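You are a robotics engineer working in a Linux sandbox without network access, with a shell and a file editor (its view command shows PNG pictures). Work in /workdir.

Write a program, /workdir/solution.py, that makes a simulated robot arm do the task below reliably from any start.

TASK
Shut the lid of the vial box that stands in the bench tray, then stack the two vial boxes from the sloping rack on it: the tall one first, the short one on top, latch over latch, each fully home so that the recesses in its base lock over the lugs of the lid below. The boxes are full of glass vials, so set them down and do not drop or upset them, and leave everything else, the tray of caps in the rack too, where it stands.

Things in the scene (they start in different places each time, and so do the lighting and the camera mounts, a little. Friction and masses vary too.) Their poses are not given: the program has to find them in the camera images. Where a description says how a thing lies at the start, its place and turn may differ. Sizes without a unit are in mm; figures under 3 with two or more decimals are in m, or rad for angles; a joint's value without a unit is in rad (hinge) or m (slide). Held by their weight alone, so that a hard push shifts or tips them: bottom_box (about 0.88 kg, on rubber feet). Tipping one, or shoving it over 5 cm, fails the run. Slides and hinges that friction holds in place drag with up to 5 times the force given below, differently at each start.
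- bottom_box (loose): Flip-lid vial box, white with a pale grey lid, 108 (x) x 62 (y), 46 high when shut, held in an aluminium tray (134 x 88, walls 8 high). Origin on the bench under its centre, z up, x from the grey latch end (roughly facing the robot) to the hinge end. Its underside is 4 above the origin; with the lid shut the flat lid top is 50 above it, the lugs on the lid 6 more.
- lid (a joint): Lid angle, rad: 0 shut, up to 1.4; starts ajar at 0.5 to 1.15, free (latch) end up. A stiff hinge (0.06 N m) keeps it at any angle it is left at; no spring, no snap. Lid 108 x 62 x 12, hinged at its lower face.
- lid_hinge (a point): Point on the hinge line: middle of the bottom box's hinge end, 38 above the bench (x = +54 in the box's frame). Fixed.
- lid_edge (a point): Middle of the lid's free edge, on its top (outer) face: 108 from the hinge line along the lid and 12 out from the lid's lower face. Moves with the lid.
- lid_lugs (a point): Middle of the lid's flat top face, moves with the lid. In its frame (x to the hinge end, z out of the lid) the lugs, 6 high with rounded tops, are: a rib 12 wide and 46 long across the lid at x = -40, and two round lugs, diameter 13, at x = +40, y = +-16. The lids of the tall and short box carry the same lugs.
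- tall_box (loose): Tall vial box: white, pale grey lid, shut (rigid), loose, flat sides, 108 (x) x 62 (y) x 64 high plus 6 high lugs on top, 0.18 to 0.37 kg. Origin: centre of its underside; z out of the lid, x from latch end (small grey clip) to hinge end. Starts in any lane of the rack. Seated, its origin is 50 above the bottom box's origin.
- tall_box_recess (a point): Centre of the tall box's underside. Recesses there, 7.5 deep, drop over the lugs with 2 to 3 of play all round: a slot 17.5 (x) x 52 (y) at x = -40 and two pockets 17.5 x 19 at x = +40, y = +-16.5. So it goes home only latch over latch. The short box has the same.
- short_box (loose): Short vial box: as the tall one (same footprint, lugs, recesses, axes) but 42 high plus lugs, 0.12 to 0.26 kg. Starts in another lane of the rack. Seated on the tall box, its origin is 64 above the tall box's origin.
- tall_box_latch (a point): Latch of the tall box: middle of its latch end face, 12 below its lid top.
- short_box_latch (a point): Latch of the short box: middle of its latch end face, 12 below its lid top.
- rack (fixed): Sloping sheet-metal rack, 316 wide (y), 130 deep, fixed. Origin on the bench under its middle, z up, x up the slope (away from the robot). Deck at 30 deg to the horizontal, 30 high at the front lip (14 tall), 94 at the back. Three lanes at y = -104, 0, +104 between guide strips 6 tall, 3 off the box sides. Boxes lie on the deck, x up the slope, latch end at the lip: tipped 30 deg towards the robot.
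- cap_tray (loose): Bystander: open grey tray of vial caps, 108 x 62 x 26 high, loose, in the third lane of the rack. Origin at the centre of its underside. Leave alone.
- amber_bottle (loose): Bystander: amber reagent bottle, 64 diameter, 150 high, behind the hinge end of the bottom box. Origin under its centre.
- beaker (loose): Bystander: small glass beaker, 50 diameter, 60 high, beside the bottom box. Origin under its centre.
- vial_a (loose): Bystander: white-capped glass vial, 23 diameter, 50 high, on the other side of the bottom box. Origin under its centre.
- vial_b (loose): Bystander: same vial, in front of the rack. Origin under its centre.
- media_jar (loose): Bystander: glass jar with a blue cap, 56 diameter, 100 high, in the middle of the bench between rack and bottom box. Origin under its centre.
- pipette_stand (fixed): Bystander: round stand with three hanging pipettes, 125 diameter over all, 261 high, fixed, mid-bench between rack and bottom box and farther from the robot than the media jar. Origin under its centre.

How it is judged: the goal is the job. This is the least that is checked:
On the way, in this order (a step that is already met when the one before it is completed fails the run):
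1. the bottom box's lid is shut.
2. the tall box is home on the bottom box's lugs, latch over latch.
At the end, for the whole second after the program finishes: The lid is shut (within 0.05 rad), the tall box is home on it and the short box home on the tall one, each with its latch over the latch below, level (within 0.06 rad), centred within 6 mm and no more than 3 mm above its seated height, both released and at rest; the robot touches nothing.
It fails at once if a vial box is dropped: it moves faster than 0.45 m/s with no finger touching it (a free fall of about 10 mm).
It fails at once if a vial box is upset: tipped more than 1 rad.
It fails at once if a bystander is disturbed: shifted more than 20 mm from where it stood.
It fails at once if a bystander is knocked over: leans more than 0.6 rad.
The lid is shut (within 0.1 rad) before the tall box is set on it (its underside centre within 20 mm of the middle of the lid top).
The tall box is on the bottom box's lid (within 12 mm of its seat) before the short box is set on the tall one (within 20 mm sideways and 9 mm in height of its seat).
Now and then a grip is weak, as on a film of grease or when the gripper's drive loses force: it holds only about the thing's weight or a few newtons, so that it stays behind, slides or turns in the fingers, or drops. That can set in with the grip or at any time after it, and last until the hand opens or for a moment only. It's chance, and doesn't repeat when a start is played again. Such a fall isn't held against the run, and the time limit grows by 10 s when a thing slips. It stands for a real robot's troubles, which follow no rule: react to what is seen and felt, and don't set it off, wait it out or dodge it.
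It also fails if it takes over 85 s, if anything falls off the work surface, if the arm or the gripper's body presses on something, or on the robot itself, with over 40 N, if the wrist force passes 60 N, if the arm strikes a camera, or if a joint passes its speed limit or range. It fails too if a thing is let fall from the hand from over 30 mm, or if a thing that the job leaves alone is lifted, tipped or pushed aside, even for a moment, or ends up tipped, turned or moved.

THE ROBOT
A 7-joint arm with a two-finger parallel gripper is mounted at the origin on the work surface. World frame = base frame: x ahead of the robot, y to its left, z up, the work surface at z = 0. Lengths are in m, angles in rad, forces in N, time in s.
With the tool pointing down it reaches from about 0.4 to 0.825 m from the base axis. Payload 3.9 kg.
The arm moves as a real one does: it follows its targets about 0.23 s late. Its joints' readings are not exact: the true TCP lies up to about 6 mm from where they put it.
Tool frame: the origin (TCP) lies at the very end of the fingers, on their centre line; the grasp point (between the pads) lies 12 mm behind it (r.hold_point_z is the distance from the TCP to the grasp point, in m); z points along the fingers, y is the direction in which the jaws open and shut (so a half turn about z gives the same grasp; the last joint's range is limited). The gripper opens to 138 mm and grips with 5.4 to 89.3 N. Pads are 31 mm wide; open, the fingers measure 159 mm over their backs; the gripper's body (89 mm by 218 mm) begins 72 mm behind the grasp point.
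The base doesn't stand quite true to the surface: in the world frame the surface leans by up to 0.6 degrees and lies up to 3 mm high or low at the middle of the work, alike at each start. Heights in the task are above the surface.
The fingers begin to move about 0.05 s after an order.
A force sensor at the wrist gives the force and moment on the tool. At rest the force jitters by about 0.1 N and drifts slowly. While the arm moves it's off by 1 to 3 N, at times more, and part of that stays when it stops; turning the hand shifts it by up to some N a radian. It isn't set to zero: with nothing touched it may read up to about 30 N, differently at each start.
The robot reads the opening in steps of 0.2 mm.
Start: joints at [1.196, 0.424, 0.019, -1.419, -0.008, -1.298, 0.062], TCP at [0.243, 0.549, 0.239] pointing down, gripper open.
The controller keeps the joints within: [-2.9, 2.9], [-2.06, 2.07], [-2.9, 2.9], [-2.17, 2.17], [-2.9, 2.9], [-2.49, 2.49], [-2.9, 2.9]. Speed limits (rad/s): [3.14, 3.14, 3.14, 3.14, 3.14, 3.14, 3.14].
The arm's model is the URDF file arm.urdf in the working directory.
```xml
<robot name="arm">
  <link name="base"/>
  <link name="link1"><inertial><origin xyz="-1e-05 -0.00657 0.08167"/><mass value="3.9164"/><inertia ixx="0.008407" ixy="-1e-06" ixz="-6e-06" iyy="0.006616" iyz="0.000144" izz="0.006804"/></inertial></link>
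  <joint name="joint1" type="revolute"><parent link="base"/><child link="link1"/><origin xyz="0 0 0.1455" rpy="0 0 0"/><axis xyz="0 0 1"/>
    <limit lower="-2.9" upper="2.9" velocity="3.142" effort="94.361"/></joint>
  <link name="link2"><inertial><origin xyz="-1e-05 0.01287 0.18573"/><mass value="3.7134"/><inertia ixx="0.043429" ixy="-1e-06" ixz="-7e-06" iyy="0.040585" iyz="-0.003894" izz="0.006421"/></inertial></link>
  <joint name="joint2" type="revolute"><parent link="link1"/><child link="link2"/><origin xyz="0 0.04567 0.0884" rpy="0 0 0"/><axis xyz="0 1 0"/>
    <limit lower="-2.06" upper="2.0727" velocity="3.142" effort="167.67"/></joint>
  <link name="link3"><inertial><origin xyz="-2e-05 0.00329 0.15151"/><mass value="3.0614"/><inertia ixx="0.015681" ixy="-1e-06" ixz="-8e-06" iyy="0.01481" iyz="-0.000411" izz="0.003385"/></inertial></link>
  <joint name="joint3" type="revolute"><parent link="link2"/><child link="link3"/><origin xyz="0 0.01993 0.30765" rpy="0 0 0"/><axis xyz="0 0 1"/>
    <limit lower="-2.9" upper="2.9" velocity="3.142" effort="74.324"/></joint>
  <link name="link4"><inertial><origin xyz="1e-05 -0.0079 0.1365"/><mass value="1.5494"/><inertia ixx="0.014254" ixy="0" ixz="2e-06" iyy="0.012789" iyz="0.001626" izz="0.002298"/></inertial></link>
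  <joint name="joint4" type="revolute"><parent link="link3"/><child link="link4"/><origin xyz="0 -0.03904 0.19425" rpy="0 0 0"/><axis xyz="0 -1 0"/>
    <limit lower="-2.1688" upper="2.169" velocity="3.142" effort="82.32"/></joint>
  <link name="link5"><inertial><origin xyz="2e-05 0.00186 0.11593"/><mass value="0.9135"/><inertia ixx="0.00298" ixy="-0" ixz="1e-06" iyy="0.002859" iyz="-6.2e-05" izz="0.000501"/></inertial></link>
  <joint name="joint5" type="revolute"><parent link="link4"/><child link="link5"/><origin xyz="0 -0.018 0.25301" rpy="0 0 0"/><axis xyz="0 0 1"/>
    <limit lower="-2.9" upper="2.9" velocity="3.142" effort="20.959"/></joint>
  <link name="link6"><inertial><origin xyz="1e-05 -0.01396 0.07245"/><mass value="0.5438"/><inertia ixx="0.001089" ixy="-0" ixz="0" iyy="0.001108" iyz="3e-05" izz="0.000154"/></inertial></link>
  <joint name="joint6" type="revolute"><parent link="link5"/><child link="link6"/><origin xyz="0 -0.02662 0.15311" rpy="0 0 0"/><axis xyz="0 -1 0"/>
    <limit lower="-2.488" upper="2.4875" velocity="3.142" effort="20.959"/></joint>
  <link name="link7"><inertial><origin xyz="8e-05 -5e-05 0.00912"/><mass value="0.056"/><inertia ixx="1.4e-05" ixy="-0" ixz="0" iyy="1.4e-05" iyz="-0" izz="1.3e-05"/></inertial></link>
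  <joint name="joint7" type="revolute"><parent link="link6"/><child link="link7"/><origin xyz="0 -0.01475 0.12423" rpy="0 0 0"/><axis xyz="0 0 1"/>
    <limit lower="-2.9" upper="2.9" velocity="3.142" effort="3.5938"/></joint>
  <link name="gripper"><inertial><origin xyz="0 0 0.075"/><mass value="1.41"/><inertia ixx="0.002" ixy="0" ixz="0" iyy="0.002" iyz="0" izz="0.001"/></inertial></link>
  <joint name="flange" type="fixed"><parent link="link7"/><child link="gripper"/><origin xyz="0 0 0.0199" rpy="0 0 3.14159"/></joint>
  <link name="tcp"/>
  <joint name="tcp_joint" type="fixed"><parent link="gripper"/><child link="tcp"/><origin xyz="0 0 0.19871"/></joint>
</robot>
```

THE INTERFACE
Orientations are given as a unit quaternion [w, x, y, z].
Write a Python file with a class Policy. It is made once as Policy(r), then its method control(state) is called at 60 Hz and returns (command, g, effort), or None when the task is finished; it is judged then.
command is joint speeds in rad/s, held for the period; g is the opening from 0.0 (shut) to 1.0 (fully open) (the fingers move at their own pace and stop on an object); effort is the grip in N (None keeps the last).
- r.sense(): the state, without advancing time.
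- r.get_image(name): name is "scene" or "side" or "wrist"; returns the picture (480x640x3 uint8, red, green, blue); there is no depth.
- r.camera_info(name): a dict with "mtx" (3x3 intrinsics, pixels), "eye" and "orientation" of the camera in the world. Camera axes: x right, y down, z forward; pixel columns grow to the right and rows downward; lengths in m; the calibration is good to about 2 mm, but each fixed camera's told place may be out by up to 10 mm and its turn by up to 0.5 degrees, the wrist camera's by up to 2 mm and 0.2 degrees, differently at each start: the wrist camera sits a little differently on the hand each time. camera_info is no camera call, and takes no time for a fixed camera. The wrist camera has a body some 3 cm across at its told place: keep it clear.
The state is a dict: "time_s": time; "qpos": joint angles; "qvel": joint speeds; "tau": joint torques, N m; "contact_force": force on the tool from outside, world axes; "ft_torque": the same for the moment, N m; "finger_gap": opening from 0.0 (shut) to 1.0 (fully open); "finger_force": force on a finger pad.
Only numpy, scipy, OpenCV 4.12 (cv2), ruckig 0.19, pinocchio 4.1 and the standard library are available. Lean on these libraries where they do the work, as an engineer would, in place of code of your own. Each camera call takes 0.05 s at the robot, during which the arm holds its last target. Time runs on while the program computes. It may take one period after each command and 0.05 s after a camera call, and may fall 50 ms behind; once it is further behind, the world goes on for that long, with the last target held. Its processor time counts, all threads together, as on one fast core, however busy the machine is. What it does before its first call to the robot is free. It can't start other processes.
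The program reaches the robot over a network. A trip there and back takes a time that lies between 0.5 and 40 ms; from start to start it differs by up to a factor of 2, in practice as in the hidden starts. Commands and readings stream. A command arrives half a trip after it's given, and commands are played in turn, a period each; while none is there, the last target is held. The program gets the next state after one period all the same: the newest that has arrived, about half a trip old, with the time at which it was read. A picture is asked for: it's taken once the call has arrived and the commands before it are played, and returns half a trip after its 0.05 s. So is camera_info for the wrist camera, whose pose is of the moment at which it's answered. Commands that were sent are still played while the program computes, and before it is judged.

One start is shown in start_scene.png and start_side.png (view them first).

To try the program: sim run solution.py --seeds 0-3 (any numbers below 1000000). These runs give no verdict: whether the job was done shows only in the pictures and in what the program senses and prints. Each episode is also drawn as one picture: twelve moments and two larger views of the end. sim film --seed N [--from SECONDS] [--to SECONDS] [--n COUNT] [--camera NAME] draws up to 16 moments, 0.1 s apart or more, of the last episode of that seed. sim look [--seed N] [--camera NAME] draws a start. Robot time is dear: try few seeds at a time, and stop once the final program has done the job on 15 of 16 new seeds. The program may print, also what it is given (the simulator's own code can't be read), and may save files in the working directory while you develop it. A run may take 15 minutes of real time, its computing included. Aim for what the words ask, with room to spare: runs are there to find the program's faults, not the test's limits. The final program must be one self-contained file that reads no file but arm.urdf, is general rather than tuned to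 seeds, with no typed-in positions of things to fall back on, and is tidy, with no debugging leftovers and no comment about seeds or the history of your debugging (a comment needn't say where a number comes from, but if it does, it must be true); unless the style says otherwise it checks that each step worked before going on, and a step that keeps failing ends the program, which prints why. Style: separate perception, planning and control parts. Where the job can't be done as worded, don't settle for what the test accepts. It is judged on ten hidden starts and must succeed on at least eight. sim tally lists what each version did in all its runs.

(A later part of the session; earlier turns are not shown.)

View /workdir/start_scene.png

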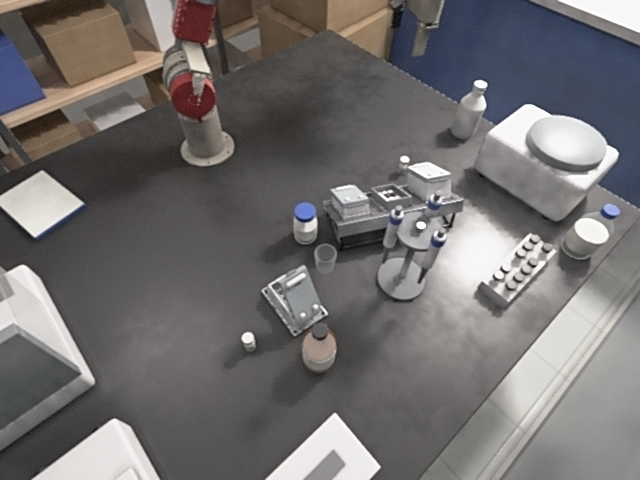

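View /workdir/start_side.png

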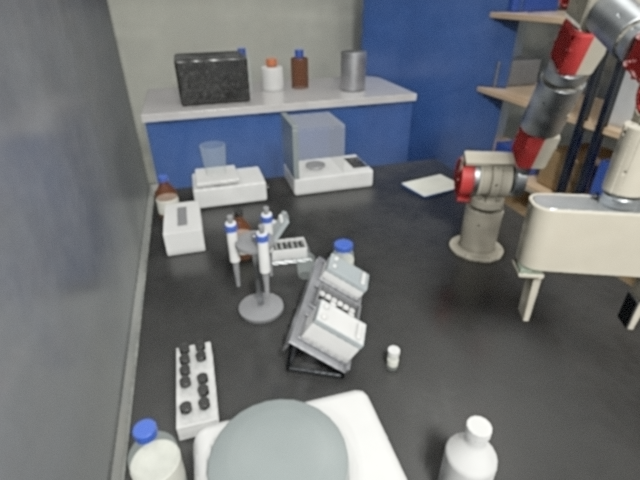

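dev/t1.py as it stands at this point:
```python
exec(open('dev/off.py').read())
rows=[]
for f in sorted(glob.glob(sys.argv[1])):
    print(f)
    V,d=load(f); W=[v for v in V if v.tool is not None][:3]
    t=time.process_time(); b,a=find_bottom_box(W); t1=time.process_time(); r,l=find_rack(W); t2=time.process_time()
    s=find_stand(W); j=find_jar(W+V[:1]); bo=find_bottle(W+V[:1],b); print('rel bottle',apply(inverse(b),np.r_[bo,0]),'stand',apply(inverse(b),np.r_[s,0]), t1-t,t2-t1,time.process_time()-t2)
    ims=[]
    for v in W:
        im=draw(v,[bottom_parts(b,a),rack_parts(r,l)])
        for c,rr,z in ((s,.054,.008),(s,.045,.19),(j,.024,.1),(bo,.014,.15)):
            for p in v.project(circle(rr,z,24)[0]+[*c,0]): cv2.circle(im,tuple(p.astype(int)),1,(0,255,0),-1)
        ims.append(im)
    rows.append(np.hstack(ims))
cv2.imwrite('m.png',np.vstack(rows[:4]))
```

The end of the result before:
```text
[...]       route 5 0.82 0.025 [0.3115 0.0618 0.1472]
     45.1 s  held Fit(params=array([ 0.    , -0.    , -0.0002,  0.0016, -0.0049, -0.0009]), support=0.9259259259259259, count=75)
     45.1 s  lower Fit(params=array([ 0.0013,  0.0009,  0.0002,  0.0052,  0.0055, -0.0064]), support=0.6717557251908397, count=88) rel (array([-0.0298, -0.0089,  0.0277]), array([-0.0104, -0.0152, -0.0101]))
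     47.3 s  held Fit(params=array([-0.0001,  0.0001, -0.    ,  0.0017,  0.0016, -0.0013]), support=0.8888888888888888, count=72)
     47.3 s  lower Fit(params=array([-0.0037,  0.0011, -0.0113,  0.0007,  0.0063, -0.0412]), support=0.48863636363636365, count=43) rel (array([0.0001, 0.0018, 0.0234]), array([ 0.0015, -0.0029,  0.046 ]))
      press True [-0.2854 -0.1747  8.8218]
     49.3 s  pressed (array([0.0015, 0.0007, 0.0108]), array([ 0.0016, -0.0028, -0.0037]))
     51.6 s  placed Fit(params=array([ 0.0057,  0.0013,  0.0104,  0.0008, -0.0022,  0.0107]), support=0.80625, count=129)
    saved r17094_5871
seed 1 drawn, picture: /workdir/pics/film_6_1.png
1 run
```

View /workdir/pics/film_6_1.png

```bash
cd /workdir; cat > dev/shots.py <<'E'
exec(open('dev/off.py').read())
f=glob.glob('data/*'+sys.argv[1]+'*')[0]; V,d=load(f)
idx=[int(a) for a in sys.argv[2].split(',')] if len(sys.argv)>2 else range(4,len(V))
sc=float(sys.argv[3]) if len(sys.argv)>3 else 1
ims=[]
for i in idx:
    ps=[[(T,Block(lo,hi,'all',0.008)) for T,lo,hi in p] for k,p,_ in d['fits'] if k==i]
    im=draw(V[i],ps,sc); cv2.putText(im,f"{i} t={d['shots'][i]['t']:.1f}",(5,20),0,.7,(0,255,255),2)
    if sc>1: im=im[:int(390*sc),int(80*sc):int(480*sc)]
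    ims.append(im)
n=1920//ims[0].shape[1]
while len(ims)%n: ims.append(ims[0]*0)
cv2.imwrite('m.png',np.vstack([np.hstack(ims[i:i+n]) for i in range(0,len(ims),n)]))
E
python3 dev/shots.py r17094 4,5,6,8,9,10,12,13,14,16,17,18,19,20,21
```

View /workdir/m.png

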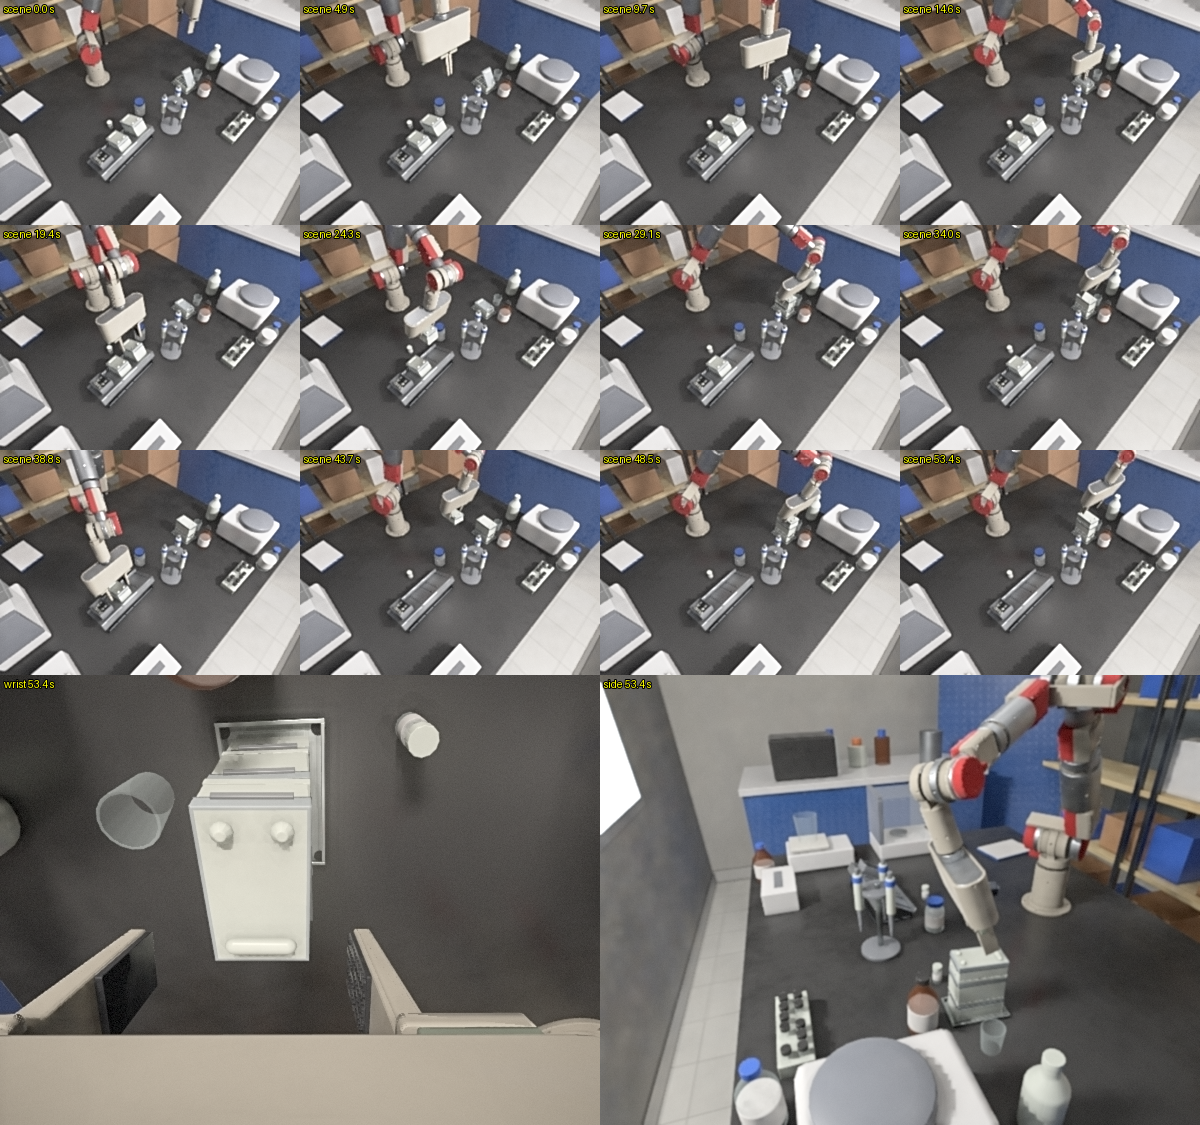

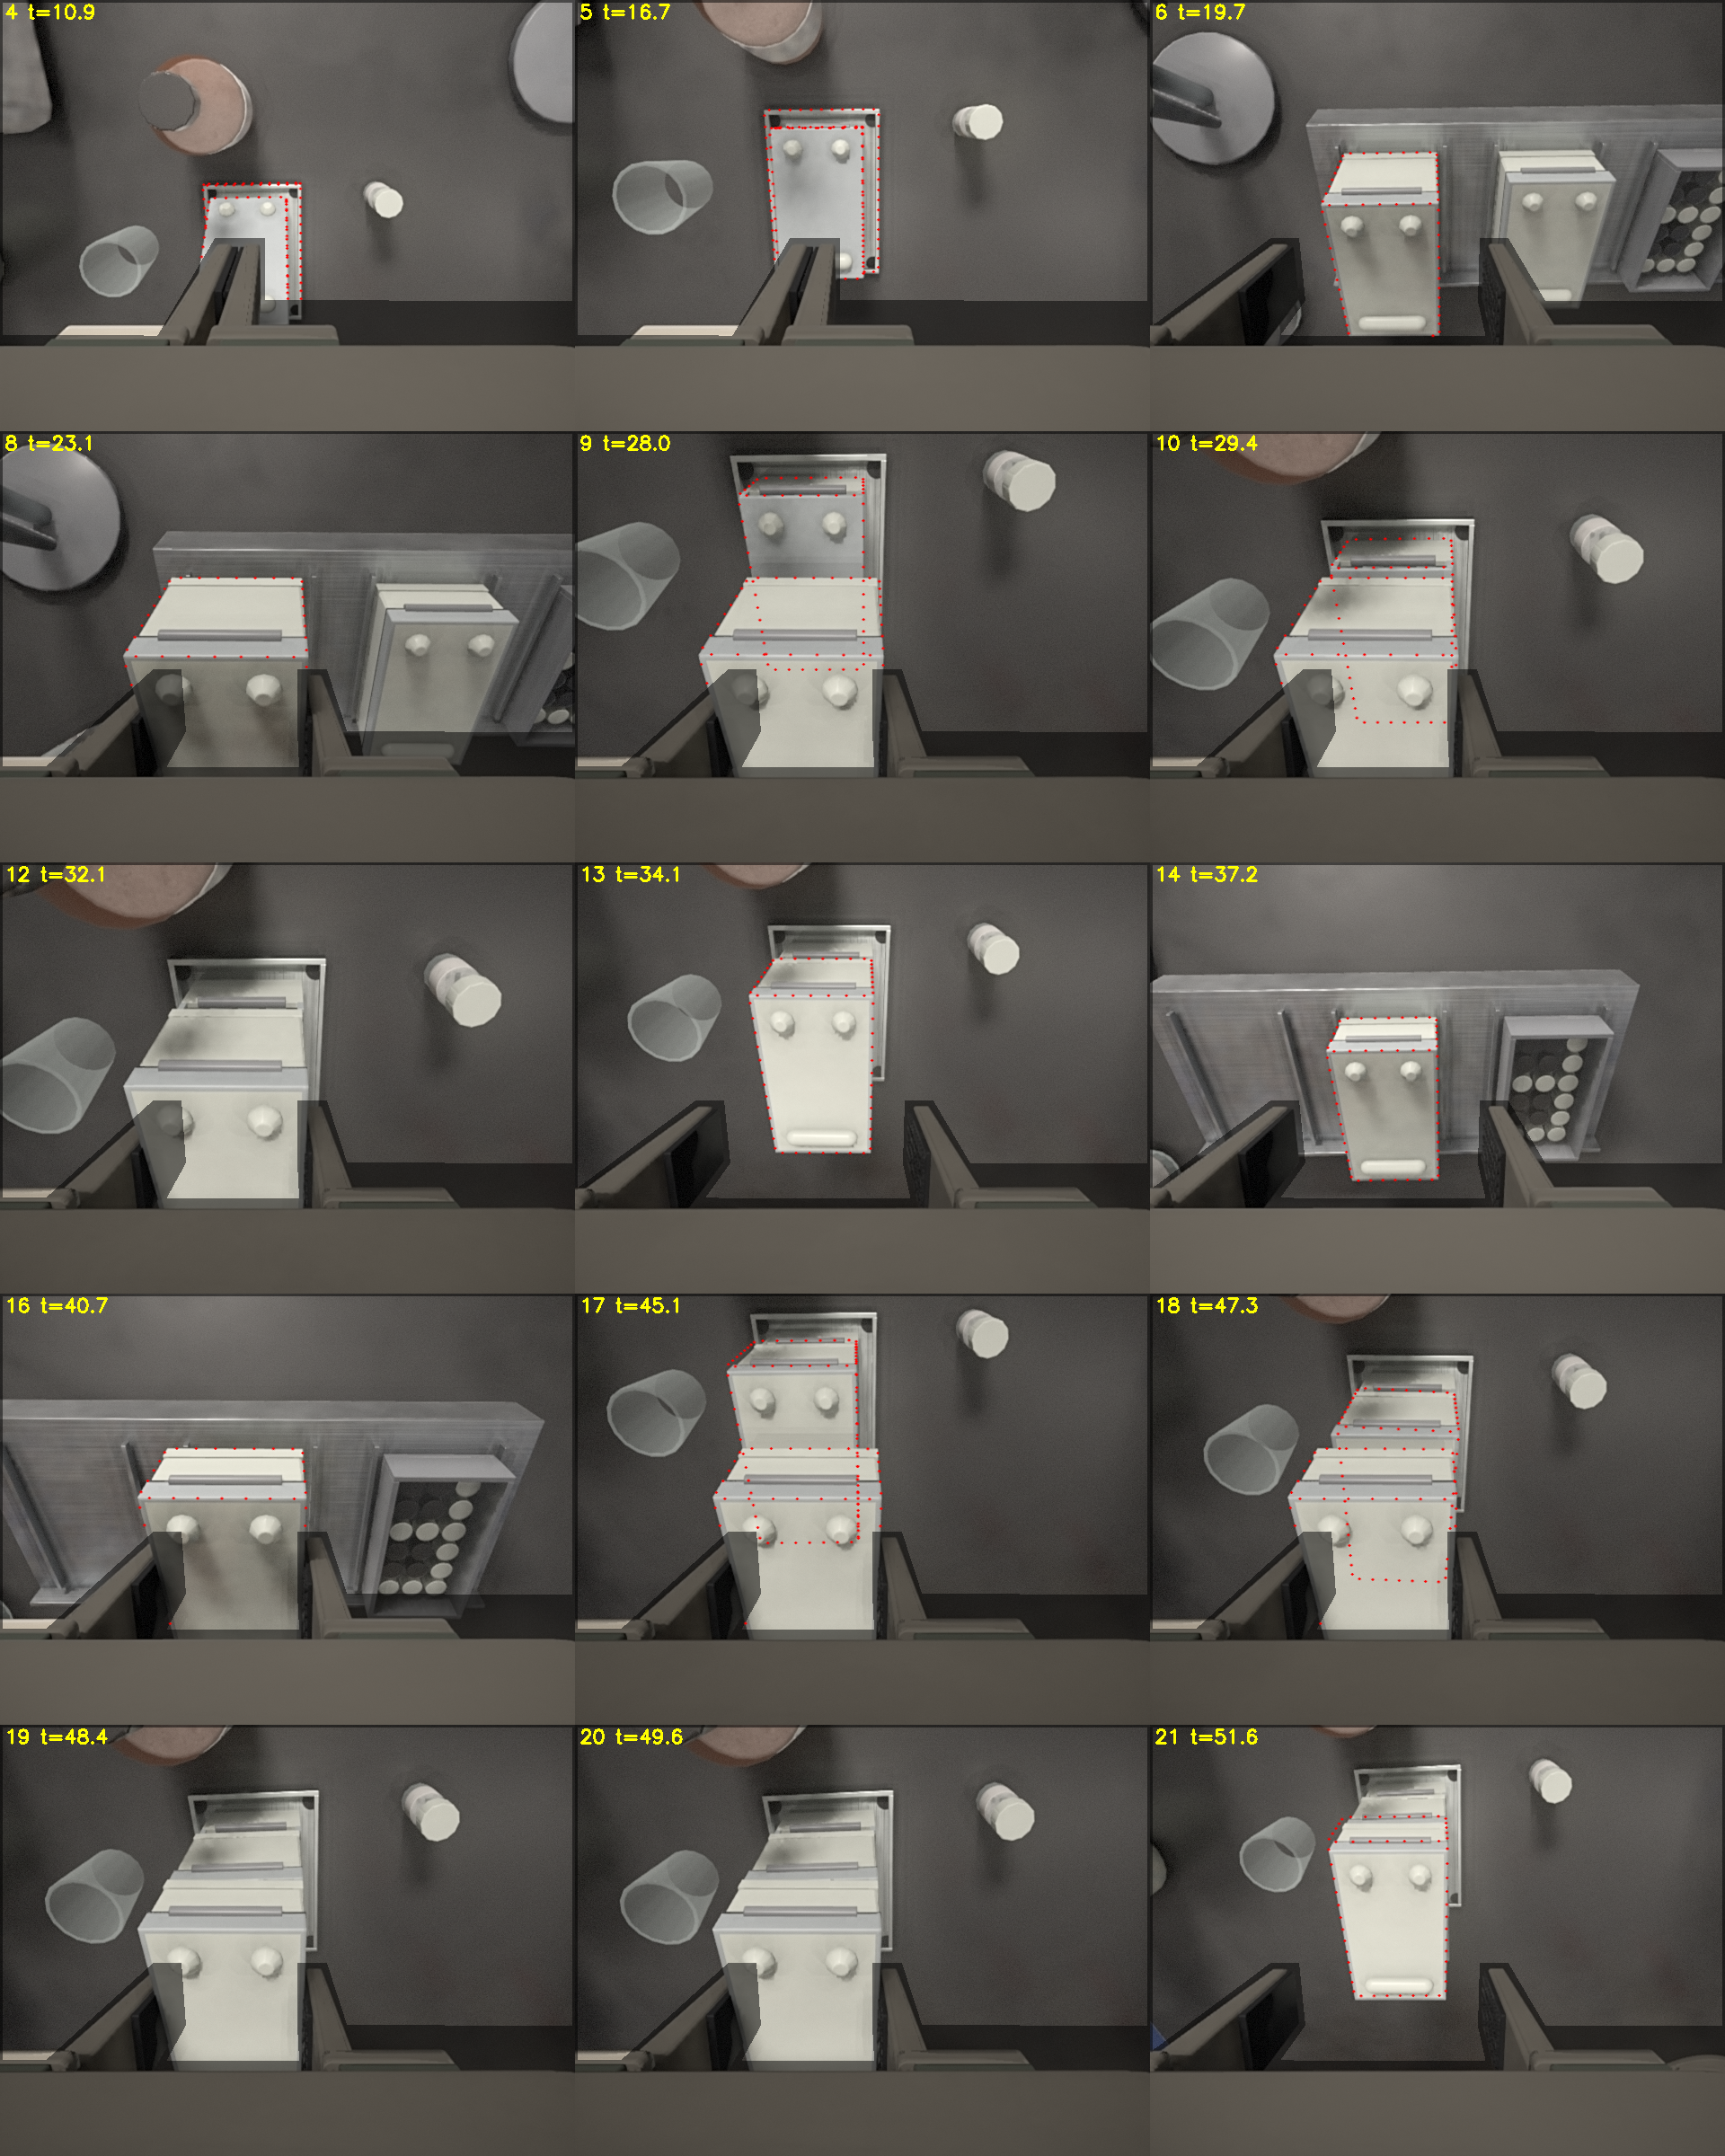

